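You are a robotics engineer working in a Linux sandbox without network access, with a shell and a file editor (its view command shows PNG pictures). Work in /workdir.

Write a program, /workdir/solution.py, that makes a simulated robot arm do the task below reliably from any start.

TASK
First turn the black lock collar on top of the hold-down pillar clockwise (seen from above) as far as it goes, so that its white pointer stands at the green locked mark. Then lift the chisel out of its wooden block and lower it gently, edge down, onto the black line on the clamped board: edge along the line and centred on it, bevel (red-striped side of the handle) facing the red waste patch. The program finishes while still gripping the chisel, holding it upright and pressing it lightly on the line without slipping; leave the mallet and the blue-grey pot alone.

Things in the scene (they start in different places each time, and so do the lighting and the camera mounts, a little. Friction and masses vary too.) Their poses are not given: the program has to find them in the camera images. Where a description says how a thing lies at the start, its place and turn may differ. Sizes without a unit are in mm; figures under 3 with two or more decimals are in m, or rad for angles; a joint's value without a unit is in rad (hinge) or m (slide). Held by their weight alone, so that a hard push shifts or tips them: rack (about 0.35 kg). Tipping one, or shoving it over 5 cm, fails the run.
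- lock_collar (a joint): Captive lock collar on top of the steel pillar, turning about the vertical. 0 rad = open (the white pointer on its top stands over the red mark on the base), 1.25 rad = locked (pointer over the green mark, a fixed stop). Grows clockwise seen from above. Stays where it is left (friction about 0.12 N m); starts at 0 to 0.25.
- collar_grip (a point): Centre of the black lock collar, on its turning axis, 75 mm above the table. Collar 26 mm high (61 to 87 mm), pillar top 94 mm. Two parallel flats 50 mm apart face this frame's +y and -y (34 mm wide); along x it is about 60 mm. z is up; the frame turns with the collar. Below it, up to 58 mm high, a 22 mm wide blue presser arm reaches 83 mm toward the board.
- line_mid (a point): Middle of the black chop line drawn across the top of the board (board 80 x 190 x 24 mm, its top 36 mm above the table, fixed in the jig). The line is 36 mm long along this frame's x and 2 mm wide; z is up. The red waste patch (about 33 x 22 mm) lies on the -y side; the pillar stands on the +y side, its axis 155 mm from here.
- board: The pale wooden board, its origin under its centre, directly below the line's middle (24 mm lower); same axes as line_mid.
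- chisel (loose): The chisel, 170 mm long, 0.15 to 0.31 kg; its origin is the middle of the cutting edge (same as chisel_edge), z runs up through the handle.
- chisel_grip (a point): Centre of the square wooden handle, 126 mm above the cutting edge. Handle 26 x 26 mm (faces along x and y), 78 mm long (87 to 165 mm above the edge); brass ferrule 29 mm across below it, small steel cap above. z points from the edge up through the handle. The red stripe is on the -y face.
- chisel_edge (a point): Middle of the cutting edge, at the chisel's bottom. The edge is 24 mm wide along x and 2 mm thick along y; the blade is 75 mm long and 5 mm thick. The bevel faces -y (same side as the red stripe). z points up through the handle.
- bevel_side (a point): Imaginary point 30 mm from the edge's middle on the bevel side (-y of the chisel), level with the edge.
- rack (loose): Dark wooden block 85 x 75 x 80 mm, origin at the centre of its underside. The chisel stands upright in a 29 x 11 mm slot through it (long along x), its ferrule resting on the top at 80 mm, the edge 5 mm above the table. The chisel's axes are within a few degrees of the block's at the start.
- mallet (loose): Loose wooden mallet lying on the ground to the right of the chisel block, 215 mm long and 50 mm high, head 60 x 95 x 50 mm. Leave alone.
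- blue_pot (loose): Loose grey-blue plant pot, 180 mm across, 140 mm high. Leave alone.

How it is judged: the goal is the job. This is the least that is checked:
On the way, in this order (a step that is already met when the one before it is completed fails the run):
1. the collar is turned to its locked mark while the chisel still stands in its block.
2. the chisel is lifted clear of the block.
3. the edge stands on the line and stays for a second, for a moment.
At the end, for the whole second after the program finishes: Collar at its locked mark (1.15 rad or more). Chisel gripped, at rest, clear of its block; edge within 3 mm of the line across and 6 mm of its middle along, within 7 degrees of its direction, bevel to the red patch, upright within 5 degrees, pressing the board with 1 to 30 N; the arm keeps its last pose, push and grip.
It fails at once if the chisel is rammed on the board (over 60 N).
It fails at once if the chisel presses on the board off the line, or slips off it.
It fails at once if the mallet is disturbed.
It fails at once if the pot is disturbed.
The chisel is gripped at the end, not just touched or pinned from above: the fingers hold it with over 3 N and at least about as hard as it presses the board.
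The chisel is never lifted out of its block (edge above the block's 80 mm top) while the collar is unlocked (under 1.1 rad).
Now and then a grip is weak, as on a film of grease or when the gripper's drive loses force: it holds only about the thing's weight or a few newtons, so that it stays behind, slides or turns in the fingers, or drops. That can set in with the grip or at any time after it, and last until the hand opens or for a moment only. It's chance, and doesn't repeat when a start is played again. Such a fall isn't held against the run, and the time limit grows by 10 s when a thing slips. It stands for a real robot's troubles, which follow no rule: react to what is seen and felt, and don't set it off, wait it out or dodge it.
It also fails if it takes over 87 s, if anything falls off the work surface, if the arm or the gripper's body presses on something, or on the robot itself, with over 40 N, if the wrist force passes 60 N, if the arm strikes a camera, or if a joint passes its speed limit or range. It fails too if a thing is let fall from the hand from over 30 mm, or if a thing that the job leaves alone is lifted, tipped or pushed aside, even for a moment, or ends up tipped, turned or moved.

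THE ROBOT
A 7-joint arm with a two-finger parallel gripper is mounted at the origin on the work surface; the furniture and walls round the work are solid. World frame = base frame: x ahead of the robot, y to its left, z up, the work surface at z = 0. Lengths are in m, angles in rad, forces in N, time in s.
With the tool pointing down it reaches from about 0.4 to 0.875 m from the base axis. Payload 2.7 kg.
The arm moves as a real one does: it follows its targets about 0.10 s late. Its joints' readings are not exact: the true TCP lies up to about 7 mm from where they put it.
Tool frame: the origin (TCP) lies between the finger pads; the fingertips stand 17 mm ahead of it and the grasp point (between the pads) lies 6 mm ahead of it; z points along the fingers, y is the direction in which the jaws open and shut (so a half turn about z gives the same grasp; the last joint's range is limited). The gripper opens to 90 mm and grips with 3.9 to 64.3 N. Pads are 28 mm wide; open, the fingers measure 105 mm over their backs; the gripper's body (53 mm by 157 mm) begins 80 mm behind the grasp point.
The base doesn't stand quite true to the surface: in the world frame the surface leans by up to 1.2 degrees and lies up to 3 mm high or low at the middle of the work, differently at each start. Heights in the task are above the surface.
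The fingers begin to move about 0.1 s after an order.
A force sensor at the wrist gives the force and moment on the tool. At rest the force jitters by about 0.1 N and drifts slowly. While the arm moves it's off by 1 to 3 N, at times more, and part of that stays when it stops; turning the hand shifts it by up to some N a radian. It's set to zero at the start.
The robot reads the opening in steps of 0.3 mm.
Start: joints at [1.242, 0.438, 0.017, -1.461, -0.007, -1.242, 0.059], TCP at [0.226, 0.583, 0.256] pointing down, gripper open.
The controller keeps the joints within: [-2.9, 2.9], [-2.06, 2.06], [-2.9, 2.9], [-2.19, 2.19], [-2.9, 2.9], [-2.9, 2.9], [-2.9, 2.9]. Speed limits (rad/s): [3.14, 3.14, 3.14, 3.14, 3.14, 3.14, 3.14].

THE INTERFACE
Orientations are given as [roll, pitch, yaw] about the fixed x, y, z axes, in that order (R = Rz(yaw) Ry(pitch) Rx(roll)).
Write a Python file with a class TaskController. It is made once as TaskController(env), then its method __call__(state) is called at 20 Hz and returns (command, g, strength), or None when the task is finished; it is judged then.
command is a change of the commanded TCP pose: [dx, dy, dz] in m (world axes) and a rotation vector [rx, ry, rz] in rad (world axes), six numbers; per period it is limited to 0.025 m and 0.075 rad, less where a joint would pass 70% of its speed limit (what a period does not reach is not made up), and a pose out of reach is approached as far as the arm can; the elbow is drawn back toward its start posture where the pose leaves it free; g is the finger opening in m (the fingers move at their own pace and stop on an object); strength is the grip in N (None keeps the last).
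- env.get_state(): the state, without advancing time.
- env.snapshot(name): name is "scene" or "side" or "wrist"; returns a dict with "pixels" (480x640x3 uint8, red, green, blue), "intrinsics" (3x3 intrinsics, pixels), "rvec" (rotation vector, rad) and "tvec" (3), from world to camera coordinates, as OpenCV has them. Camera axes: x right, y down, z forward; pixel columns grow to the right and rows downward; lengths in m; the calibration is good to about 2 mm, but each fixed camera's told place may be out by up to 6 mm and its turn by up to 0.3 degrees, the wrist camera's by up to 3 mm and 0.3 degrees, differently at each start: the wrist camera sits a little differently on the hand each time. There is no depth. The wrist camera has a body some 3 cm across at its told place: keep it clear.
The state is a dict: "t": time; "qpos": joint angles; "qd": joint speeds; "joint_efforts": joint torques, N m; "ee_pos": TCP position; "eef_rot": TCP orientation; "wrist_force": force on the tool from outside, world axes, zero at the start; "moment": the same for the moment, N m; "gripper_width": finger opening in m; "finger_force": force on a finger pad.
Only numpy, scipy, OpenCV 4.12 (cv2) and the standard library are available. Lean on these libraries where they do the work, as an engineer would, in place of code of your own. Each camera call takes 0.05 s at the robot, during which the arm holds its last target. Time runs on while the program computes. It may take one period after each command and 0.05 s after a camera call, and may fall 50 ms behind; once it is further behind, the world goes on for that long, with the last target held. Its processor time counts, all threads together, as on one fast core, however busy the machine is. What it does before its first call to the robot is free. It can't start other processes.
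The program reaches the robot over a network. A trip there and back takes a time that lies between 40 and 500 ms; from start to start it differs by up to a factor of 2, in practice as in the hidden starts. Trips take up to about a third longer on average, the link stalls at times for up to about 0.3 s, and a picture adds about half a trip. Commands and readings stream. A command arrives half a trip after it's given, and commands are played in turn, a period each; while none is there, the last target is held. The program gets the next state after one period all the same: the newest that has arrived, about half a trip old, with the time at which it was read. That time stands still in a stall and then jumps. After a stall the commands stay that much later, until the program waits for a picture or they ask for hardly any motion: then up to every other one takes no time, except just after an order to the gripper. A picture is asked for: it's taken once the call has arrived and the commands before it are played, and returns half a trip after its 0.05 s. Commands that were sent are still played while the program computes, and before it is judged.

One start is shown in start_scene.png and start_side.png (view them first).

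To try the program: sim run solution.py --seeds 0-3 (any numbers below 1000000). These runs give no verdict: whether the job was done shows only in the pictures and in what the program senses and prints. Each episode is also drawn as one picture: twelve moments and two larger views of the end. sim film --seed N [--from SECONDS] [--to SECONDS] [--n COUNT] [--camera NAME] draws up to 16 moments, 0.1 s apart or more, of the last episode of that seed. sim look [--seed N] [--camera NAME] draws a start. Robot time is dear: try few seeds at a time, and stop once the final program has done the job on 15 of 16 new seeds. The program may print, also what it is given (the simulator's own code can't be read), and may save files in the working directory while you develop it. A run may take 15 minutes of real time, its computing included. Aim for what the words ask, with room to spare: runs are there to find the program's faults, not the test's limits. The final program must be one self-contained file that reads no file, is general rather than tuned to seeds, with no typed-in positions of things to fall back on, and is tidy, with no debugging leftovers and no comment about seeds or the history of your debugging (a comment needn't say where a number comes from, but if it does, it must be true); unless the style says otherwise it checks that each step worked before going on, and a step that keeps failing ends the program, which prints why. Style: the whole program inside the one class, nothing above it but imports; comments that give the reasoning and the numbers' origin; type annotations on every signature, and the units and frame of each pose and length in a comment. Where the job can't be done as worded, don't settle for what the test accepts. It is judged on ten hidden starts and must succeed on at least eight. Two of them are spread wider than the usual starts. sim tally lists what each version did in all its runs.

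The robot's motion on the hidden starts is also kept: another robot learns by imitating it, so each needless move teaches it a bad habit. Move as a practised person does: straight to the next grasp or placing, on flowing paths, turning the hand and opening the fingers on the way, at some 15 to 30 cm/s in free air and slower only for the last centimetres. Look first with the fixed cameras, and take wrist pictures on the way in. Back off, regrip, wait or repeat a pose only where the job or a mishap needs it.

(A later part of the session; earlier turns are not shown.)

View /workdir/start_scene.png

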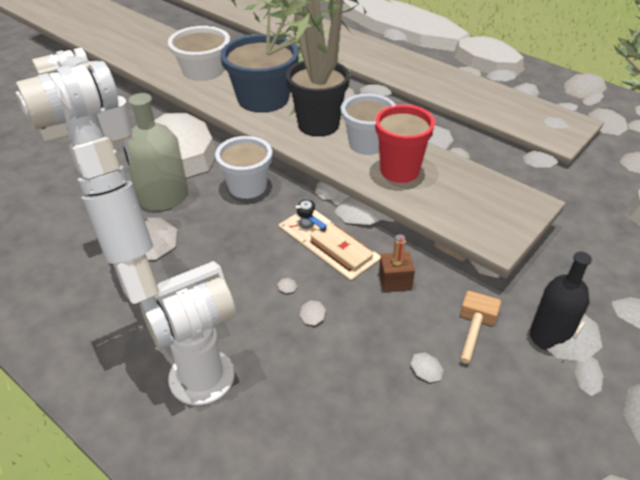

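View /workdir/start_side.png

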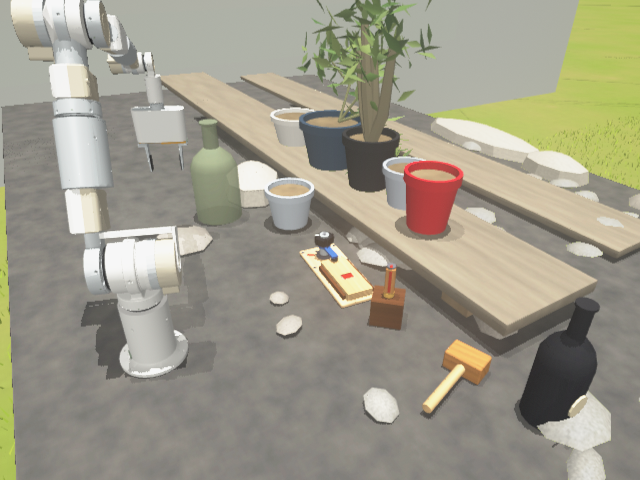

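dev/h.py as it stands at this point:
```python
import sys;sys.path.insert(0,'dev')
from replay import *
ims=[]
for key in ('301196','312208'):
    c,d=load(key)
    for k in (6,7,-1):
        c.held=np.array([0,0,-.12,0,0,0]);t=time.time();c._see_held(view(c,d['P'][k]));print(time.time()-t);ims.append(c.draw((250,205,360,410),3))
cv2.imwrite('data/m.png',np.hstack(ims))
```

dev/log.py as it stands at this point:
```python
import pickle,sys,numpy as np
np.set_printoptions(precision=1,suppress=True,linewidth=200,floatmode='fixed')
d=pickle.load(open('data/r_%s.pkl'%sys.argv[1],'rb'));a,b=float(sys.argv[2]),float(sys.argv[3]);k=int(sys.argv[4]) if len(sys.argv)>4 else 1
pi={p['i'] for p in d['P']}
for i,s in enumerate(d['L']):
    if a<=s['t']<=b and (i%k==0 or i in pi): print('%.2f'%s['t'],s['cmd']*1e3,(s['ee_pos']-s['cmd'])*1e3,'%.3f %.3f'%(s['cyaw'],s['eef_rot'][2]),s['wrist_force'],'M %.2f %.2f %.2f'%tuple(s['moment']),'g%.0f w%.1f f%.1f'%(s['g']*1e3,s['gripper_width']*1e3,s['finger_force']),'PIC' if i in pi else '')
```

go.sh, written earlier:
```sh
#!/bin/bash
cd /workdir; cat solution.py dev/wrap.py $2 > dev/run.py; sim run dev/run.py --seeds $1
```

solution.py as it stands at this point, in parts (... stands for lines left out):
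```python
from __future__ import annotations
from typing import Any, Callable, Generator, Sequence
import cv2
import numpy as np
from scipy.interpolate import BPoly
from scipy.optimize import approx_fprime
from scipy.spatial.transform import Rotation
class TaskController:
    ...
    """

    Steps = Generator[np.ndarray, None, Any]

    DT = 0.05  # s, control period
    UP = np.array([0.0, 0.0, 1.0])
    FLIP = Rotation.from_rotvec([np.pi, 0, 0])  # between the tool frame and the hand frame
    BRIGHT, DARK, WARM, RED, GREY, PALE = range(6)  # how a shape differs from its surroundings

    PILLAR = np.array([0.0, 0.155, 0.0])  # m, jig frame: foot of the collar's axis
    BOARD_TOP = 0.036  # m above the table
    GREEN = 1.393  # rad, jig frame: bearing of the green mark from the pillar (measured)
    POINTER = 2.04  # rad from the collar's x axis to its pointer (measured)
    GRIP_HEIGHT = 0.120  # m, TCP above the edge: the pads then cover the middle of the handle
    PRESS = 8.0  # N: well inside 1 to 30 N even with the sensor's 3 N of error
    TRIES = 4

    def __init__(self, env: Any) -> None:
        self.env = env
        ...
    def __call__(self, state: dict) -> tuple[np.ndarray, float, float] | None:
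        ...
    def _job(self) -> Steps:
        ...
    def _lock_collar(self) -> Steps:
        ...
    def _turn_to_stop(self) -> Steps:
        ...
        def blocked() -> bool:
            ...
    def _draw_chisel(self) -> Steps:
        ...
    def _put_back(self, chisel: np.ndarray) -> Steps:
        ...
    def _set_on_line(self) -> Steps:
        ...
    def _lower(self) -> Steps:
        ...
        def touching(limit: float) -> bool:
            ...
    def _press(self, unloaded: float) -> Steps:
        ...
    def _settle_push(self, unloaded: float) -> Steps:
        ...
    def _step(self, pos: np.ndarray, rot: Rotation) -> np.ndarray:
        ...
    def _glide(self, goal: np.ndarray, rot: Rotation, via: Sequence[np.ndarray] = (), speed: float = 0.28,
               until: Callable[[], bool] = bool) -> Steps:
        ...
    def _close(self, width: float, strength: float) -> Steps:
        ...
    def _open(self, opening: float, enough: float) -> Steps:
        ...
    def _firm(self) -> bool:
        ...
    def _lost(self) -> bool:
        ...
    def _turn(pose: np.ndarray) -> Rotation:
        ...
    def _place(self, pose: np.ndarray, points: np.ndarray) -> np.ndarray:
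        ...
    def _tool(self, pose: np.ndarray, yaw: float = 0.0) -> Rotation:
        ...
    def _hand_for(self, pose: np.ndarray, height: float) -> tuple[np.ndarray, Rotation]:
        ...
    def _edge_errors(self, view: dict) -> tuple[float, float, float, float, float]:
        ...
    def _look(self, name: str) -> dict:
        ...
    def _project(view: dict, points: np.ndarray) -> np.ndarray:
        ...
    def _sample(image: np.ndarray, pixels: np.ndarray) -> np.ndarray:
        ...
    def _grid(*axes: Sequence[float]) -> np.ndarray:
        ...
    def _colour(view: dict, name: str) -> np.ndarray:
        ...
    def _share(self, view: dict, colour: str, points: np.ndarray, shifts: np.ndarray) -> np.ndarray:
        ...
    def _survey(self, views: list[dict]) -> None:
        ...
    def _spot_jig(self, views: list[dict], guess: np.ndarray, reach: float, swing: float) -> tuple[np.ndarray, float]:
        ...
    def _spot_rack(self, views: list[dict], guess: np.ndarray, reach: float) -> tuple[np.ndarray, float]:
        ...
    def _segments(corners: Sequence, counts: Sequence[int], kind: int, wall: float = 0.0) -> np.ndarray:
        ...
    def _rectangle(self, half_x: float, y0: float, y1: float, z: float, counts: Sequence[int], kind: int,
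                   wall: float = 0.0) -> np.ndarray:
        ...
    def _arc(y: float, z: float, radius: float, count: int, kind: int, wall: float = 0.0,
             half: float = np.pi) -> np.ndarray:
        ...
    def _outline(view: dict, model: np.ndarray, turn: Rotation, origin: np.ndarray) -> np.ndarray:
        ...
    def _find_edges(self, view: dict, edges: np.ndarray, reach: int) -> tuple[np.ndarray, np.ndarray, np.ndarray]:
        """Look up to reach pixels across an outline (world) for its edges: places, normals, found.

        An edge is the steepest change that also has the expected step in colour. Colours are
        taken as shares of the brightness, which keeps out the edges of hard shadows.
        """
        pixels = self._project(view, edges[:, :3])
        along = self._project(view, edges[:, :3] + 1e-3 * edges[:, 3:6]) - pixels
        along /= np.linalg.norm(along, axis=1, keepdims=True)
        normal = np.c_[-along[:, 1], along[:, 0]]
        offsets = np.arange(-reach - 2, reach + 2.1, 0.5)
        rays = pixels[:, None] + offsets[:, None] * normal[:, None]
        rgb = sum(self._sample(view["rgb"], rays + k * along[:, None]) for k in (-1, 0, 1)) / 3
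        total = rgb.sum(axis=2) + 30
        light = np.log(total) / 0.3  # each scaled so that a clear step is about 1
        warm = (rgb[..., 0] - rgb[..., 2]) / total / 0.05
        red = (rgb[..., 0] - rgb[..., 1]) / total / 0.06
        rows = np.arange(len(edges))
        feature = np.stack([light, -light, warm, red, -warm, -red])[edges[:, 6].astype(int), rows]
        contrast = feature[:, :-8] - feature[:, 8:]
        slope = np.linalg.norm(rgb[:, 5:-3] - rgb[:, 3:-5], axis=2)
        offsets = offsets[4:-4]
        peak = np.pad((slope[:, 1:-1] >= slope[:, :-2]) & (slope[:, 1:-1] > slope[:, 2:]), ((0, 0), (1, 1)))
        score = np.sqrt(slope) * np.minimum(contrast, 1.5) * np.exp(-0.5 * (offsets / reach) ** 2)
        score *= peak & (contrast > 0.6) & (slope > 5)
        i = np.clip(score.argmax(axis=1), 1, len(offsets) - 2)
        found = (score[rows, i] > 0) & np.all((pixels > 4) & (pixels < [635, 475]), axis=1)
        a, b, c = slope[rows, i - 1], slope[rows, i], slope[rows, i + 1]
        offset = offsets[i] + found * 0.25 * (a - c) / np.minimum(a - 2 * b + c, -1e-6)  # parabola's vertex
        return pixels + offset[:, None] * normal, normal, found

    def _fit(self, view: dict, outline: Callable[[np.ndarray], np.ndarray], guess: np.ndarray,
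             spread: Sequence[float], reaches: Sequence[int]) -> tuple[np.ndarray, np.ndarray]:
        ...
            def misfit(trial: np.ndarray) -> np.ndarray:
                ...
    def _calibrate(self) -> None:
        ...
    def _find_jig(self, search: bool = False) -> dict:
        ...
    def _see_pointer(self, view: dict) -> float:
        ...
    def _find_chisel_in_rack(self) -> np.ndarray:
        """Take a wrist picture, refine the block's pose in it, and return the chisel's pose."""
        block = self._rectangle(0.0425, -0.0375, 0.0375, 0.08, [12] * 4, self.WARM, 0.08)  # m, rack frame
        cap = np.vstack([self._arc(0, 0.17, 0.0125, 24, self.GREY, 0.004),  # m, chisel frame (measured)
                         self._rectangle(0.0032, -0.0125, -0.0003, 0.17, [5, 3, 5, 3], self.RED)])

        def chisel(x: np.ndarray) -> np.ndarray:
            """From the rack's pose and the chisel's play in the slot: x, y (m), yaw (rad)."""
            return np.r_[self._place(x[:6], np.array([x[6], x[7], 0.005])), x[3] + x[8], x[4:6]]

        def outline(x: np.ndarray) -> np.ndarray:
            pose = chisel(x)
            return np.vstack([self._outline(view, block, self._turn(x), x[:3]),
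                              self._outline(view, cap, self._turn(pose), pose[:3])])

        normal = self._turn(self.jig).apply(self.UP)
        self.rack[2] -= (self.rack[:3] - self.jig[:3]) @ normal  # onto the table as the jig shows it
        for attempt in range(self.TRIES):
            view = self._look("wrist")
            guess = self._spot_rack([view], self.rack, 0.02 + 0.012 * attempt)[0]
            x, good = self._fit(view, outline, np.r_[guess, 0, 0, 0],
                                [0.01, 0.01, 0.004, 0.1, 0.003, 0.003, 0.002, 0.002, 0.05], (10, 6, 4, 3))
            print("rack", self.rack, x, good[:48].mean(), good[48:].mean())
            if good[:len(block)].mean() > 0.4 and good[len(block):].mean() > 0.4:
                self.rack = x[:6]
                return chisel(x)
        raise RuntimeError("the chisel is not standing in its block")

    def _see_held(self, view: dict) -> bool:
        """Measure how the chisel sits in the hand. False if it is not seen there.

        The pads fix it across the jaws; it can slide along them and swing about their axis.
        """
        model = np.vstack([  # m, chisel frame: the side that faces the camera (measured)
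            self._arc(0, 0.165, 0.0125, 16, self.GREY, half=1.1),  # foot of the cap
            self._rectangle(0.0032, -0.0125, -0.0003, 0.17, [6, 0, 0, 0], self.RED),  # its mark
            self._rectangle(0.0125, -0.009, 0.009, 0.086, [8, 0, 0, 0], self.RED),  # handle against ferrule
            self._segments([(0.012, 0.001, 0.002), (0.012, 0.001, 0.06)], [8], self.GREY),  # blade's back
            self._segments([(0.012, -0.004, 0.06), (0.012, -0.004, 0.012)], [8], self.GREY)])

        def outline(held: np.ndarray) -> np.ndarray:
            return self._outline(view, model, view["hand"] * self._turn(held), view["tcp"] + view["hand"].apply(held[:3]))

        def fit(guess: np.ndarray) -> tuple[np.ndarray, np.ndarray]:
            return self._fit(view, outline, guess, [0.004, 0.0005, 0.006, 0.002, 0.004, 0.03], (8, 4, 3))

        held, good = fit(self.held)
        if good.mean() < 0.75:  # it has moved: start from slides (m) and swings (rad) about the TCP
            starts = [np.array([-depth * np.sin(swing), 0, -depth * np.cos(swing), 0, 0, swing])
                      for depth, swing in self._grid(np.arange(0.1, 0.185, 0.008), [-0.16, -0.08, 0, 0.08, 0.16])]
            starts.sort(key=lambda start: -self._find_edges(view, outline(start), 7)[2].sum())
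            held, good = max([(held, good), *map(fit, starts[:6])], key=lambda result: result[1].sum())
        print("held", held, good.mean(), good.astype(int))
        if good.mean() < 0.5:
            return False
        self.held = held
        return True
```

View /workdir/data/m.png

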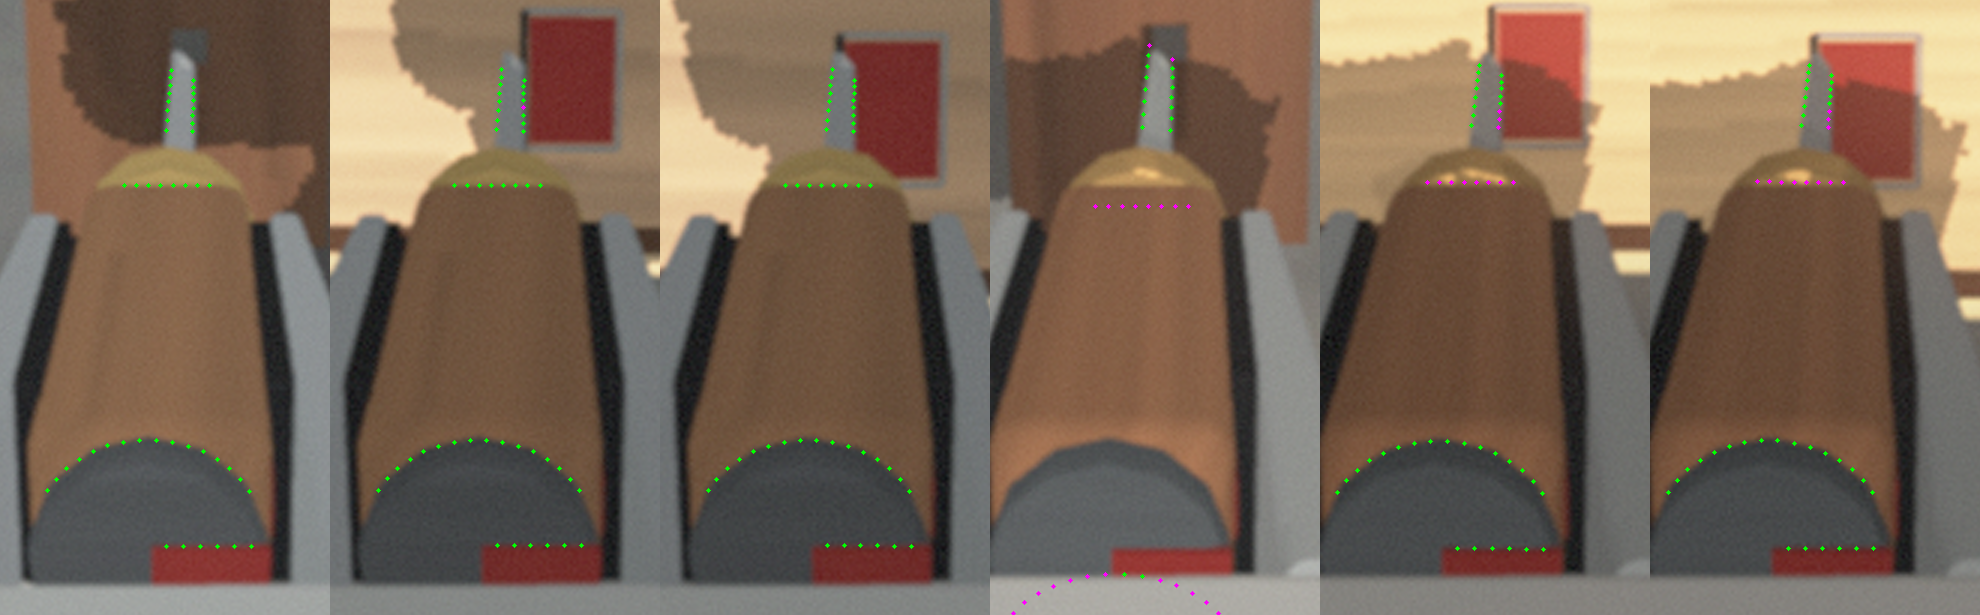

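```bash
cd /workdir; python3 - <<'E'
s=open('solution.py').read()
s=s.replace("GREY, PALE = range(6)","GREY, BROWN = range(6)")
s=s.replace("        rows = np.arange(len(edges))\n","        brown = (rgb[..., 0] - 2 * rgb[..., 1] + rgb[..., 2]) / total / 0.04  # against brass\n        rows = np.arange(len(edges))\n").replace("-warm, -red])","-warm, brown])")
s=s.replace("0.086, [8, 0, 0, 0], self.RED)","0.086, [8, 0, 0, 0], self.BROWN)")
s=s.replace("0.165, 0.0125, 16, self.GREY, half=1.1)","0.165, 0.0123, 20, self.GREY, half=1.25)").replace("self._arc(0, 0.17, 0.0125, 24","self._arc(0, 0.17, 0.0123, 24")
s=s.replace("POINTER = 2.04","POINTER = 2.05")
open('solution.py','w').write(s)
E
python3 dev/h.py | cut -c1-90; sed -i 's/, good.mean(), good.astype(int))/, good.mean())/' solution.py; dev/go.sh 2-5
```

```text
pads [-0.0005 -0.0032  0.001 ] 0.95
held [-0.0023 -0.0001 -0.1211 -0.0001 -0.0009  0.0117] 1.0 [1 1 1 1 1 1 1 1 1 1 1 1 1 1 1 
0.011214256286621094
held [-0.0023 -0.0001 -0.1215 -0.0001 -0.0012  0.0104] 1.0 [1 1 1 1 1 1 1 1 1 1 1 1 1 1 1 
0.013493537902832031
held [-0.0023 -0.0002 -0.1216 -0.0001 -0.0015  0.0096] 1.0 [1 1 1 1 1 1 1 1 1 1 1 1 1 1 1 
0.013304948806762695
pads [-0.003  -0.0017  0.0006] 0.96
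held [-0.0025 -0.0001 -0.1194 -0.0001 -0.0015  0.0136] 0.84 [1 1 1 1 1 1 1 1 1 1 1 1 1 1 1
0.011927366256713867
held [-0.0022 -0.0004 -0.1194 -0.0002 -0.0029  0.0122] 0.9 [1 1 1 1 1 1 1 1 1 1 1 1 1 1 1 
0.013046503067016602
held [-0.0025 -0.0004 -0.119  -0.0002 -0.0025  0.0154] 0.94 [1 1 1 1 1 1 1 1 1 1 1 1 1 1 1
0.013330936431884766
seed 2: ran (18.62 s, 0.06 s of it while the program computed)
  peaks (forces smoothed over 0.04 s; joint_speed as a share of its limit): {'wrist_N': 13.12, 'joint_speed': 0.34}
  printed:
    key 315619
    survey [ 0.5638  0.1537  0.     -0.1916  0.      0.    ] 0.6272967 [ 0.634  -0.264   0.     -0.1309  0.      0.    ] 1.3345445
    pads [-0.001  -0.0035 -0.0002] 0.97
    jig [ 0.5563  0.1374  0.0069 -0.2588  0.0157 -0.0087] 0.7835820895522388
    pointer 2.4729999999999808 39 163.92188 734.0
    jig [ 0.5561  0.1378  0.0065 -0.2596  0.0194 -0.0052] 0.7014925373134329
    pointer 1.388999999999995 34 198.5039 740.3828
    rack [ 0.634  -0.264  -0.0009 -0.1309  0.0194 -0.0052] [ 0.6342 -0.2735  0.0011 -0.1663  0.0188 -0.0068 -0.0005  0.001  -0.031 ] 0.8541666666666666 0.925
    held [-0.002  -0.0008 -0.12   -0.0003 -0.0062  0.0109] 0.94
    jig [ 0.5572  0.1366  0.0057 -0.2601  0.0184 -0.0077] 0.7910447761194029
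    held [-0.0019 -0.0011 -0.12   -0.0005 -0.0085  0.0103] 1.0
    jig [ 0.5575  0.1365  0.0059 -0.26    0.017  -0.0083] 0.7686567164179104
    held [-0.0022 -0.0012 -0.1198 -0.0006 -0.0092  0.0129] 1.0
    errors [ 0.0001 -0.0002 -0.      0.001  -0.0003] 12.274994120072908
seed 3: ran (23.06 s, 0.05 s of it while the program computed)
  peaks (forces smoothed over 0.04 s; joint_speed as a share of its limit): {'wrist_N': 18.65, 'joint_speed': 0.37}
  printed:
    key 312278
    survey [0.5556 0.0362 0.     0.0584 0.     0.    ] 0.73491615 [ 0.386  -0.194   0.      0.2618  0.      0.    ] 1.164043
    pads [-0.0006 -0.0012  0.0014] 0.95
    jig [ 0.5578  0.0377  0.0036  0.0366  0.0083 -0.0204] 0.8432835820895522
    pointer 2.612999999999979 38 105.7168 484.5625
    jig [ 0.5582  0.0379  0.0029  0.0364  0.0132 -0.0233] 0.6791044776119403
    pointer 1.376999999999995 37 98.390625 456.2871
    rack [ 0.386  -0.194  -0.0041  0.2618  0.0132 -0.0233] [ 0.3903 -0.1883 -0.003   0.2543  0.0131 -0.0235  0.0001  0.0006 -0.0256] 0.8958333333333334 0.85
    held [-0.003  -0.0003 -0.1211 -0.0002 -0.0029  0.0155] 0.96
    jig [ 0.5588  0.0378  0.0034  0.0367  0.0117 -0.0217] 0.835820895522388
    held [-0.0029 -0.0007 -0.1211 -0.0003 -0.0049  0.015 ] 1.0
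    jig [ 0.5591  0.0374  0.0033  0.0356  0.0125 -0.0233] 0.746268656716418
    held [-0.0032 -0.0007 -0.1211 -0.0004 -0.0055  0.0173] 1.0
    errors [ 0.0007  0.0007  0.0008  0.0012 -0.0007] 8.96325406273944
    The handle slides in the fingers: gripping it again where it stands.
    jig [ 0.5591  0.0373  0.0034  0.0359  0.0122 -0.0227] 0.746268656716418
    held [-0.0025 -0.0003 -0.1193 -0.0002 -0.0014  0.0258] 1.0
    errors [ 0.0006  0.0008  0.0015  0.0095 -0.0007] 10.09847209715705
seed 4: ran (23.05 s, 0.06 s of it while the program computed)
  peaks (forces smoothed over 0.04 s; joint_speed as a share of its limit): {'wrist_N': 22.18, 'joint_speed': 0.54}
  printed:
    key 314601
    survey [ 0.5352  0.0028  0.     -0.2416  0.      0.    ] 0.6763015 [ 0.494  -0.208   0.      1.0472  0.      0.    ] 0.9504515
    pads [-0.0004 -0.0008 -0.0022] 0.95
    jig [ 0.538  -0.0009  0.0071 -0.2614 -0.0021  0.0071] 0.8059701492537313
    pointer 2.4809999999999808 33 205.91602 510.21094
    jig [ 0.5385 -0.0005  0.0068 -0.261   0.0017  0.0077] 0.6940298507462687
    pointer 1.372999999999995 36 113.27344 483.34375
    rack [ 0.494  -0.208   0.0068  1.0472  0.0017  0.0077] [ 0.4956 -0.211   0.0071  0.9488  0.0002  0.0085  0.0007  0.0005 -0.0238] 0.8958333333333334 0.8
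    held [-0.0028 -0.0004 -0.1218 -0.0002 -0.0047  0.015 ] 0.84
    jig [ 0.5388 -0.0008  0.0071 -0.2621  0.0024  0.0062] 0.7910447761194029
    held [-0.0028 -0.0008 -0.1218 -0.0004 -0.0072  0.0149] 0.98
    jig [ 0.5389 -0.0012  0.007  -0.2624  0.0027  0.0062] 0.7611940298507462
    held [-0.0035 -0.0009 -0.1222 -0.0004 -0.0078  0.0194] 1.0
    errors [ 0.001   0.0006  0.0005  0.0007 -0.0006] 11.599472893981007
    The handle slides in the fingers: gripping it again where it stands.
    jig [ 0.5389 -0.0013  0.0069 -0.262   0.0028  0.007 ] 0.7686567164179104
    held [-0.0023 -0.0006 -0.1205 -0.0003 -0.0045  0.0291] 1.0
    errors [ 0.0011  0.0009  0.0003  0.0112 -0.0006] 10.681233343616391
seed 5: ran (19.17 s)
  peaks (forces smoothed over 0.04 s; joint_speed as a share of its limit): {'wrist_N': 16.59, 'joint_speed': 0.33}
  printed:
    key 304112
    survey [ 0.5013  0.0524  0.     -0.0916  0.      0.    ] 0.7200794 [ 0.582  -0.312   0.     -0.3927  0.      0.    ] 1.3318055
    pads [ 0.0008  0.0004 -0.0011] 0.92
    jig [ 0.5001  0.0431  0.0039 -0.1434  0.0184 -0.0035] 0.8059701492537313
    pointer 2.6329999999999787 39 164.86914 736.1133
    jig [ 0.5003  0.0435  0.0038 -0.1427  0.0214 -0.002 ] 0.7089552238805971
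    pointer 1.376999999999995 37 90.21289 499.60938
    rack [ 0.582  -0.312  -0.0037 -0.3927  0.0214 -0.002 ] [ 0.587  -0.3116 -0.0013 -0.4514  0.0202 -0.0042 -0.0007  0.0004 -0.0244] 0.9166666666666666 0.8
    held [-0.0012 -0.0005 -0.119  -0.0003 -0.0037  0.0078] 0.98
    jig [ 0.5017  0.0425  0.0038 -0.1437  0.0211 -0.003 ] 0.8208955223880597
    held [-0.0013 -0.0007 -0.1188 -0.0004 -0.0052  0.009 ] 1.0
    jig [ 0.5018  0.0425  0.0037 -0.1446  0.0218 -0.004 ] 0.7761194029850746
    held [-0.0011 -0.0007 -0.1188 -0.0004 -0.0052  0.0071] 1.0
    errors [ 0.     -0.0001  0.001   0.0057 -0.0001] 8.227448137020765
seed 2 drawn, picture: /workdir/pics/film_21_2.png
seed 3 drawn, picture: /workdir/pics/film_21_3.png
seed 4 drawn, picture: /workdir/pics/film_21_4.png
seed 5 drawn, picture: /workdir/pics/film_21_5.png
4 run
```

```bash
cd /workdir; python3 dev/log.py 312278 14 21 2;echo; python3 dev/log.py 314601 14.5 20 2
```

```text
14.07 [556.4  36.0 199.2] [-0.2 -0.4 16.5] 0.036 0.035 [-0.9 -1.0 -2.5] M -0.04 0.07 -0.01 g0 w25.9 f39.9 
14.18 [556.5  36.0 189.7] [ 2.3  0.5 22.1] 0.036 0.036 [ 0.9 -1.3 -2.3] M -0.04 -0.03 -0.01 g0 w25.9 f39.9 
14.28 [556.5  36.0 180.2] [ 2.1  0.7 23.4] 0.037 0.037 [ 0.4 -0.6 -2.8] M -0.05 0.03 -0.01 g0 w25.9 f39.9 
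14.38 [556.5  36.0 171.9] [ 1.0  0.6 21.5] 0.037 0.037 [ 0.4 -0.8 -2.7] M -0.05 0.04 -0.01 g0 w25.9 f39.9 
14.47 [556.5  36.0 166.3] [ 0.5  0.7 17.0] 0.037 0.039 [ 0.3 -1.2 -3.2] M -0.04 0.03 -0.00 g0 w25.9 f39.9 
14.57 [556.5  36.0 163.9] [ 0.3  0.8 11.3] 0.037 0.040 [ 0.4 -1.6 -3.3] M -0.05 0.04 -0.01 g0 w25.9 f39.9 
14.68 [556.5  36.0 163.5] [-0.0  1.0  4.7] 0.037 0.042 [ 0.1 -1.7 -3.7] M -0.04 0.05 -0.01 g0 w25.9 f39.9 
14.78 [556.5  36.0 162.8] [-0.0  1.7  2.3] 0.037 0.041 [ 0.3 -1.1 -3.2] M -0.03 0.03 -0.02 g0 w25.9 f39.9 
14.88 [556.5  36.0 162.1] [0.1 1.7 2.3] 0.037 0.041 [ 0.2 -1.2 -3.1] M -0.04 0.03 -0.01 g0 w25.9 f39.9 
14.93 [556.5  36.0 161.4] [0.3 1.4 3.0] 0.037 0.040 [ 0.1 -1.3 -2.9] M -0.04 0.03 -0.01 g0 w25.9 f39.9 
14.93 [556.5  36.0 160.7] [0.3 1.4 3.7] 0.037 0.040 [ 0.1 -1.3 -2.9] M -0.04 0.03 -0.01 g0 w25.9 f39.9 
15.18 [556.5  36.0 160.0] [0.2 0.4 3.2] 0.037 0.037 [ 0.3 -1.2 -2.9] M -0.05 0.04 -0.01 g0 w25.9 f39.9 
15.28 [556.5  36.0 159.3] [0.2 0.3 3.7] 0.037 0.037 [ 0.1 -1.2 -2.9] M -0.06 0.04 -0.01 g0 w25.9 f39.9 
15.37 [556.5  36.0 158.6] [0.3 0.3 4.0] 0.037 0.037 [ 0.5 -1.1 -2.8] M -0.05 0.02 -0.01 g0 w25.9 f39.9 
15.47 [556.5  36.0 157.9] [0.2 0.3 3.9] 0.037 0.037 [ 0.2 -1.1 -3.0] M -0.04 0.03 -0.01 g0 w25.9 f39.9 
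15.57 [556.5  36.0 157.2] [0.2 0.3 3.9] 0.037 0.037 [ 0.4 -1.3 -3.2] M -0.05 0.02 0.00 g0 w25.9 f39.9 
15.68 [556.5  36.0 156.5] [0.2 0.3 3.8] 0.037 0.037 [ 0.6 -1.0 -3.0] M -0.04 0.03 -0.01 g0 w25.9 f39.9 
15.78 [556.5  36.0 156.0] [0.3 0.4 3.8] 0.037 0.037 [-0.0 -1.1  1.1] M -0.03 0.19 -0.01 g0 w25.9 f39.9 
15.88 [556.5  36.0 155.9] [0.4 0.3 3.9] 0.037 0.037 [-1.2 -1.2  4.1] M 0.00 0.55 -0.01 g0 w25.9 f39.9 
15.97 [556.5  36.0 156.1] [0.7 0.3 3.7] 0.037 0.037 [-2.1 -1.4  8.0] M -0.01 0.76 0.01 g0 w25.9 f39.9 
16.07 [556.5  36.0 156.4] [1.0 0.3 3.4] 0.037 0.037 [-3.1 -1.2 11.0] M 0.01 0.95 0.01 g0 w25.9 f39.9 
16.17 [556.5  36.0 157.0] [1.1 0.3 2.7] 0.037 0.037 [-3.4 -1.1 16.3] M 0.07 1.12 0.00 g0 w25.9 f39.9 
16.27 [556.5  36.0 157.7] [1.1 0.3 2.0] 0.037 0.037 [-3.6 -1.3 16.8] M 0.02 1.15 0.00 g0 w25.9 f39.9 
16.38 [556.5  36.0 158.4] [1.1 0.3 1.2] 0.037 0.037 [-3.7 -1.3 17.3] M 0.02 1.17 0.00 g0 w25.9 f39.9 
16.48 [556.5  36.0 159.2] [1.2 0.3 0.5] 0.037 0.037 [-3.8 -1.3 17.7] M -0.00 1.19 0.01 g0 w25.9 f39.9 
16.57 [556.5  36.0 159.9] [ 1.2  0.3 -0.3] 0.037 0.037 [-3.7 -1.3 17.8] M -0.02 1.21 0.02 g0 w25.9 f39.9 
16.67 [556.5  36.0 160.7] [ 1.2  0.3 -1.1] 0.037 0.036 [-3.8 -1.4 18.1] M -0.03 1.22 0.00 g0 w25.9 f39.9 
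16.77 [556.5  36.0 161.5] [ 1.2  0.3 -1.8] 0.037 0.036 [-3.8 -1.5 18.1] M -0.05 1.24 0.01 g0 w25.9 f39.9 
16.88 [556.5  36.0 162.2] [ 1.0  0.3 -2.6] 0.037 0.036 [-2.6 -1.5 17.3] M -0.07 0.82 0.00 g0 w25.9 f39.9 
16.98 [556.5  36.0 162.9] [ 0.9  0.3 -3.3] 0.037 0.036 [-1.4 -1.6 17.1] M -0.08 0.48 -0.00 g0 w25.9 f39.9 
17.07 [556.5  36.0 163.7] [ 0.8  0.3 -4.0] 0.037 0.037 [-0.7 -1.5 16.7] M -0.10 0.19 -0.01 g0 w25.9 f39.9 
17.18 [556.5  36.0 164.3] [ 0.7  0.3 -4.7] 0.037 0.037 [ 0.6 -1.4 16.0] M -0.12 -0.17 -0.01 g0 w25.9 f39.9 
17.27 [556.5  36.0 164.8] [ 0.6  0.3 -5.1] 0.037 0.037 [ 1.4 -2.0 11.6] M -0.21 -0.37 -0.02 g0 w25.9 f39.9 
17.38 [556.5  36.0 165.1] [ 0.6  0.3 -5.4] 0.037 0.036 [ 2.3 -2.1  9.4] M -0.27 -0.61 -0.03 g0 w25.9 f39.9 
17.48 [556.5  36.0 165.3] [ 0.4  0.3 -5.6] 0.037 0.036 [ 2.3 -1.8  7.7] M -0.17 -0.64 -0.02 g0 w25.9 f39.9 
17.57 [556.5  36.0 165.4] [-0.1  0.5 -5.6] 0.037 0.036 [ 1.5 -1.2  3.9] M -0.10 -0.41 -0.01 g0 w25.9 f39.9 
17.68 [556.5  36.0 165.1] [-1.6  0.7 -5.2] 0.037 0.036 [ 0.6 -1.6 -2.5] M -0.05 -0.00 -0.01 g0 w25.9 f39.9 
17.76 [556.5  36.0 164.7] [-2.4  0.9 -4.2] 0.037 0.036 [ 0.7 -1.0 -3.1] M -0.04 0.03 -0.02 g0 w25.9 f39.9 
17.87 [556.5  36.0 164.3] [-2.4  1.0 -2.5] 0.037 0.036 [-0.3 -0.8 -3.4] M -0.05 0.06 -0.01 g0 w25.9 f39.9 
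17.98 [556.5  36.0 163.9] [-1.3  1.2 -0.5] 0.037 0.035 [ 0.6 -1.0 -3.0] M -0.05 0.01 -0.00 g0 w25.9 f39.9 
18.07 [556.5  36.0 163.5] [-0.7  0.9  0.8] 0.037 0.036 [ 0.3 -1.1 -3.0] M -0.06 0.02 -0.02 g0 w25.9 f39.9 
18.17 [556.5  36.0 163.1] [-0.5  0.8  1.3] 0.037 0.037 [ 0.4 -1.2 -3.1] M -0.05 0.03 -0.01 g0 w25.9 f39.9 
18.26 [556.5  36.0 162.7] [-0.5  0.7  1.7] 0.037 0.037 [ 0.4 -1.0 -3.2] M -0.03 0.03 -0.01 g0 w25.9 f39.9 
18.37 [556.5  36.0 162.3] [-0.5  0.3  2.1] 0.037 0.036 [ 0.3 -1.1 -3.0] M -0.05 0.03 -0.02 g0 w25.9 f39.9 
18.47 [556.5  36.0 161.9] [-0.5  0.2  2.5] 0.037 0.036 [ 0.3 -1.3 -3.1] M -0.06 0.02 -0.01 g0 w25.9 f39.9 
18.57 [556.5  36.0 161.5] [-0.1  0.2  2.9] 0.037 0.036 [ 0.7 -1.1 -2.9] M -0.04 0.02 -0.01 g0 w25.9 f39.9 
18.68 [556.5  36.0 161.1] [0.6 0.4 3.4] 0.037 0.036 [ 0.3 -1.0 -3.2] M -0.04 0.03 0.00 g0 w25.9 f39.9 
18.77 [556.5  36.0 160.7] [1.0 0.5 3.8] 0.037 0.037 [ 0.2 -1.0 -3.0] M -0.05 0.04 -0.01 g0 w25.9 f39.9 
18.88 [556.5  36.0 160.3] [1.4 0.6 4.2] 0.037 0.037 [ 0.3 -1.0 -3.1] M -0.04 0.04 -0.01 g0 w25.9 f39.9 
18.98 [556.5  36.0 159.9] [1.8 0.6 4.6] 0.037 0.037 [ 0.2 -1.1 -3.0] M -0.05 0.04 -0.01 g0 w25.9 f39.9 
19.07 [556.5  36.0 159.5] [2.1 0.7 5.0] 0.037 0.037 [ 0.3 -1.0 -3.2] M -0.05 0.04 -0.01 g0 w25.9 f39.9 
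19.18 [556.5  36.0 159.1] [2.4 0.8 5.1] 0.037 0.037 [ 0.5 -1.2 -2.8] M -0.04 0.02 -0.01 g0 w25.9 f39.9 
19.27 [556.5  36.0 158.7] [1.6 0.7 4.0] 0.037 0.037 [-0.1 -1.1 -2.7] M -0.05 0.04 -0.01 g0 w25.9 f39.9 
19.38 [556.5  36.0 158.3] [0.7 0.7 2.8] 0.037 0.037 [ 0.2 -1.3 -2.9] M -0.05 0.03 -0.01 g0 w25.9 f39.9 
19.47 [556.5  36.0 157.9] [0.5 0.7 2.4] 0.037 0.037 [ 0.4 -1.0 -3.1] M -0.05 0.02 -0.01 g0 w25.9 f39.9 
19.57 [556.5  36.0 157.6] [0.5 0.5 2.3] 0.037 0.037 [-0.1 -0.6  1.0] M 0.15 0.15 -0.00 g0 w25.9 f39.9 
19.68 [556.5  36.0 157.4] [0.7 0.4 2.4] 0.037 0.036 [-0.6 -0.4  3.4] M 0.19 0.34 -0.00 g0 w25.9 f39.9 
19.77 [556.5  36.0 157.4] [0.8 0.4 2.4] 0.037 0.036 [-1.3 -0.5  6.0] M 0.22 0.54 0.01 g0 w25.9 f39.9 PIC
20.05 [556.5  36.0 157.4] [0.8 0.4 2.4] 0.037 0.036 [-1.7 -0.5  6.8] M 0.24 0.65 0.00 g34 w25.9 f39.9 
20.16 [556.5  36.0 157.4] [0.8 0.4 2.3] 0.037 0.036 [-1.7 -0.5  6.8] M 0.24 0.64 0.01 g34 w25.9 f39.9 
20.26 [556.5  36.0 157.4] [1.1 0.0 1.7] 0.037 0.037 [ 0.4 -1.2 -0.2] M -0.04 0.01 -0.01 g34 w30.5 f0.0 
20.35 [556.5  36.0 157.4] [ 0.4 -0.1  0.9] 0.037 0.037 [-0.2 -1.0 -0.3] M -0.04 0.03 -0.01 g0 w33.6 f0.0 
20.44 [556.5  36.0 157.4] [ 0.3 -0.1  0.7] 0.037 0.037 [ 0.1 -1.4 -0.1] M -0.06 0.01 -0.01 g0 w33.8 f0.0 
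20.56 [556.5  36.0 157.4] [ 0.3 -0.1  0.7] 0.037 0.037 [ 0.3 -1.6  0.2] M -0.16 -0.01 -0.00 g0 w29.2 f0.2 
20.66 [556.5  36.0 157.1] [ 0.3 -0.1  1.0] 0.037 0.037 [ 0.0 -0.8 -0.1] M 0.04 0.04 -0.01 g0 w25.9 f40.0 
20.76 [556.5  36.0 156.8] [ 0.3 -0.1  1.3] 0.037 0.037 [ 0.2 -0.8 -0.0] M 0.06 0.03 -0.01 g0 w25.9 f40.0 
20.86 [556.5  36.0 156.5] [ 0.3 -0.1  1.6] 0.037 0.037 [ 0.2 -1.0 -0.0] M 0.07 0.03 -0.00 g0 w25.9 f40.0 
20.95 [556.5  36.0 156.3] [0.3 0.1 1.9] 0.037 0.037 [ 0.2 -1.7  0.9] M -0.26 0.06 -0.02 g0 w25.9 f40.0 

14.55 [540.7  -1.4 184.4] [ 0.1 -1.4 23.7] -0.261 -0.264 [ 0.4  3.6 -2.2] M 0.10 -0.00 -0.04 g0 w25.9 f39.9 
14.67 [540.7  -1.4 176.2] [-0.1 -1.6 20.8] -0.262 -0.266 [ 0.5  3.6 -2.8] M 0.09 -0.01 -0.04 g0 w25.9 f39.9 
14.76 [540.7  -1.4 170.7] [-0.2 -0.7 17.8] -0.262 -0.264 [ 0.5  2.9 -2.8] M 0.10 0.01 -0.03 g0 w25.9 f39.9 
14.87 [540.7  -1.4 168.3] [-0.1 -0.3 11.0] -0.262 -0.263 [ 1.2  3.5 -3.5] M 0.09 -0.01 -0.04 g0 w25.9 f39.9 
14.97 [540.7  -1.4 167.9] [-0.2 -0.1  4.8] -0.262 -0.263 [ 0.0  3.7 -3.5] M 0.08 -0.01 -0.03 g0 w25.9 f39.9 
15.07 [540.7  -1.4 167.2] [-0.2  0.0  2.2] -0.262 -0.263 [ 0.3  3.3 -3.4] M 0.08 0.00 -0.04 g0 w25.9 f39.9 
15.16 [540.7  -1.4 166.5] [0.1 0.2 2.2] -0.262 -0.262 [ 0.4  3.3 -3.2] M 0.08 0.00 -0.04 g0 w25.9 f39.9 
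15.27 [540.7  -1.4 165.8] [0.4 0.5 2.6] -0.262 -0.262 [ 0.4  3.3 -2.8] M 0.08 -0.01 -0.03 g0 w25.9 f39.9 
15.37 [540.7  -1.4 165.1] [0.3 0.7 2.8] -0.262 -0.262 [ 0.7  3.2 -2.8] M 0.09 0.00 -0.04 g0 w25.9 f39.9 
15.47 [540.7  -1.4 164.4] [0.3 0.9 2.9] -0.262 -0.262 [ 0.2  3.6 -2.7] M 0.09 0.01 -0.04 g0 w25.9 f39.9 
15.55 [540.7  -1.4 163.7] [0.2 1.0 2.7] -0.262 -0.262 [ 0.4  3.3 -2.9] M 0.08 -0.00 -0.03 g0 w25.9 f39.9 
15.66 [540.7  -1.4 163.0] [0.1 1.1 2.4] -0.262 -0.263 [ 0.5  3.2 -3.0] M 0.08 0.01 -0.04 g0 w25.9 f39.9 
15.76 [540.7  -1.4 162.3] [0.1 1.2 2.5] -0.262 -0.263 [ 0.5  3.8 -0.6] M 0.18 0.04 -0.04 g0 w25.9 f39.9 
15.86 [540.7  -1.4 162.1] [0.4 1.0 2.5] -0.262 -0.262 [-0.5  4.1  3.2] M 0.38 0.33 -0.04 g0 w25.9 f39.8 
15.95 [540.7  -1.4 162.2] [0.5 1.0 2.4] -0.262 -0.262 [-1.4  4.6  7.6] M 0.54 0.63 -0.04 g0 w25.9 f39.8 
15.98 [540.7  -1.4 162.5] [0.6 1.0 2.1] -0.262 -0.262 [-1.6  4.7  8.9] M 0.54 0.70 -0.04 g0 w25.9 f39.8 
16.17 [540.7  -1.4 162.8] [0.7 1.0 1.7] -0.262 -0.262 [-2.4  4.9 11.4] M 0.57 0.90 -0.04 g0 w25.9 f39.8 
16.27 [540.7  -1.4 163.2] [0.7 1.0 1.3] -0.262 -0.262 [-2.6  4.9 11.9] M 0.59 0.98 -0.03 g0 w25.9 f39.8 
16.37 [540.7  -1.4 163.7] [0.8 1.0 0.8] -0.262 -0.262 [-2.8  5.0 13.0] M 0.61 1.09 -0.04 g0 w25.9 f39.8 
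16.47 [540.7  -1.4 164.2] [0.9 0.9 0.3] -0.262 -0.262 [-3.3  5.0 14.3] M 0.64 1.19 -0.03 g0 w25.9 f39.8 
16.56 [540.7  -1.4 164.8] [ 0.9  0.9 -0.3] -0.262 -0.262 [-3.6  5.0 15.1] M 0.66 1.28 -0.04 g0 w25.9 f39.8 
16.67 [540.7  -1.4 165.4] [ 1.0  0.9 -1.0] -0.262 -0.262 [-3.5  4.7 15.6] M 0.48 1.26 -0.03 g0 w25.9 f39.9 
16.77 [540.7  -1.4 166.1] [ 1.1  0.8 -1.6] -0.262 -0.262 [-3.1  5.1 16.0] M 0.64 1.25 -0.04 g0 w25.9 f39.9 
16.87 [540.7  -1.4 166.8] [ 1.2  0.8 -2.3] -0.262 -0.262 [-3.7  5.2 17.0] M 0.67 1.35 -0.03 g0 w25.9 f39.9 
16.97 [540.7  -1.4 167.5] [ 1.1  0.9 -3.0] -0.262 -0.262 [-3.0  5.3 17.3] M 0.70 1.09 -0.03 g0 w25.9 f39.9 
17.07 [540.7  -1.4 168.2] [ 1.0  0.9 -3.8] -0.262 -0.262 [-2.2  5.4 17.3] M 0.73 0.86 -0.02 g0 w25.9 f39.9 
17.16 [540.7  -1.4 169.0] [ 0.9  0.9 -4.5] -0.262 -0.262 [-1.6  5.5 17.1] M 0.75 0.60 -0.03 g0 w25.9 f39.9 
17.26 [540.7  -1.4 169.3] [ 0.8  1.0 -4.8] -0.262 -0.262 [-0.4  4.9 10.7] M 0.62 0.30 -0.03 g0 w25.9 f39.9 
17.36 [540.7  -1.4 169.5] [ 0.7  1.0 -4.9] -0.262 -0.262 [0.5 5.0 7.4] M 0.57 -0.01 -0.03 g0 w25.9 f39.8 
17.47 [540.7  -1.4 169.5] [ 0.6  1.0 -4.9] -0.262 -0.262 [1.4 4.6 4.6] M 0.46 -0.24 -0.03 g0 w25.9 f39.9 
17.57 [540.7  -1.4 169.3] [-0.5  0.5 -4.5] -0.262 -0.262 [ 0.4  3.7 -2.2] M 0.09 -0.03 -0.04 g0 w25.9 f39.9 
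17.66 [540.7  -1.4 168.9] [-1.3  0.1 -3.3] -0.262 -0.262 [ 0.8  3.4 -3.0] M 0.08 -0.01 -0.04 g0 w25.9 f39.9 
17.77 [540.7  -1.4 168.5] [-1.4  0.1 -1.5] -0.262 -0.262 [ 0.8  3.4 -2.9] M 0.08 -0.01 -0.04 g0 w25.9 f39.9 
17.87 [540.7  -1.4 168.1] [-1.2  0.1 -0.1] -0.262 -0.262 [ 0.5  3.5 -2.9] M 0.09 -0.01 -0.04 g0 w25.9 f39.9 
17.97 [540.7  -1.4 167.7] [-1.1  0.2  0.7] -0.262 -0.262 [ 0.4  3.5 -2.8] M 0.09 -0.01 -0.04 g0 w25.9 f39.9 
18.07 [540.7  -1.4 167.3] [-1.0  0.2  1.2] -0.262 -0.262 [ 0.6  3.5 -2.9] M 0.09 -0.01 -0.03 g0 w25.9 f39.9 
18.17 [540.7  -1.4 166.9] [-1.0  0.3  1.6] -0.262 -0.262 [ 0.5  3.5 -3.0] M 0.09 -0.01 -0.04 g0 w25.9 f39.9 
18.26 [540.7  -1.4 166.5] [-1.0  0.3  2.0] -0.262 -0.262 [ 0.6  3.4 -3.0] M 0.08 -0.00 -0.04 g0 w25.9 f39.9 
18.37 [540.7  -1.4 166.1] [-0.9  0.3  2.3] -0.262 -0.262 [ 0.4  3.3 -3.1] M 0.08 -0.01 -0.04 g0 w25.9 f39.9 
18.47 [540.7  -1.4 165.7] [-0.6  0.3  2.7] -0.262 -0.262 [ 0.4  3.5 -2.9] M 0.08 -0.01 -0.03 g0 w25.9 f39.9 
18.55 [540.7  -1.4 165.3] [0.1 0.4 3.1] -0.262 -0.262 [ 0.4  3.3 -2.9] M 0.08 -0.01 -0.04 g0 w25.9 f39.9 
18.66 [540.7  -1.4 164.9] [0.6 0.4 3.5] -0.262 -0.262 [ 0.2  3.6 -3.2] M 0.08 0.01 -0.03 g0 w25.9 f39.9 
18.77 [540.7  -1.4 164.5] [1.1 0.4 3.9] -0.262 -0.262 [ 0.3  3.5 -2.9] M 0.08 0.00 -0.04 g0 w25.9 f39.9 
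18.87 [540.7  -1.4 164.1] [1.5 0.4 4.3] -0.262 -0.262 [ 0.3  3.3 -2.9] M 0.09 0.00 -0.03 g0 w25.9 f39.9 
18.97 [540.7  -1.4 163.7] [1.9 0.5 4.7] -0.262 -0.262 [ 0.4  3.4 -2.8] M 0.09 0.01 -0.03 g0 w25.9 f39.9 
19.07 [540.7  -1.4 163.3] [2.2 0.5 5.1] -0.262 -0.262 [ 0.3  3.5 -2.8] M 0.09 0.01 -0.03 g0 w25.9 f39.9 
19.16 [540.7  -1.4 162.9] [2.5 0.5 5.3] -0.262 -0.262 [ 0.5  3.5 -2.7] M 0.09 -0.01 -0.04 g0 w25.9 f39.9 
19.27 [540.7  -1.4 162.5] [1.7 0.4 4.1] -0.262 -0.262 [ 0.3  3.1 -3.1] M 0.08 0.00 -0.04 g0 w25.9 f39.9 
19.37 [540.7  -1.4 162.1] [0.9 0.4 3.1] -0.262 -0.262 [ 0.3  3.4 -2.8] M 0.09 0.01 -0.03 g0 w25.9 f39.9 
19.47 [540.7  -1.4 161.8] [0.9 0.3 2.8] -0.262 -0.262 [0.0 3.7 2.4] M 0.20 0.13 -0.04 g0 w25.9 f39.9 
19.57 [540.7  -1.4 161.8] [1.0 0.3 2.8] -0.262 -0.262 [-0.6  3.8  5.1] M 0.21 0.33 -0.04 g0 w25.9 f39.9 
19.67 [540.7  -1.4 161.9] [1.1 0.3 2.7] -0.262 -0.262 [-1.1  3.9  8.1] M 0.26 0.55 -0.04 g0 w25.9 f39.9 
19.77 [540.7  -1.4 162.1] [1.2 0.3 2.4] -0.262 -0.262 [-1.6  4.2  8.6] M 0.26 0.63 -0.03 g0 w25.9 f39.9 
19.82 [540.7  -1.4 162.1] [1.2 0.3 2.4] -0.262 -0.262 [-1.6  4.0  8.7] M 0.27 0.66 -0.04 g0 w25.9 f39.9 PIC
```

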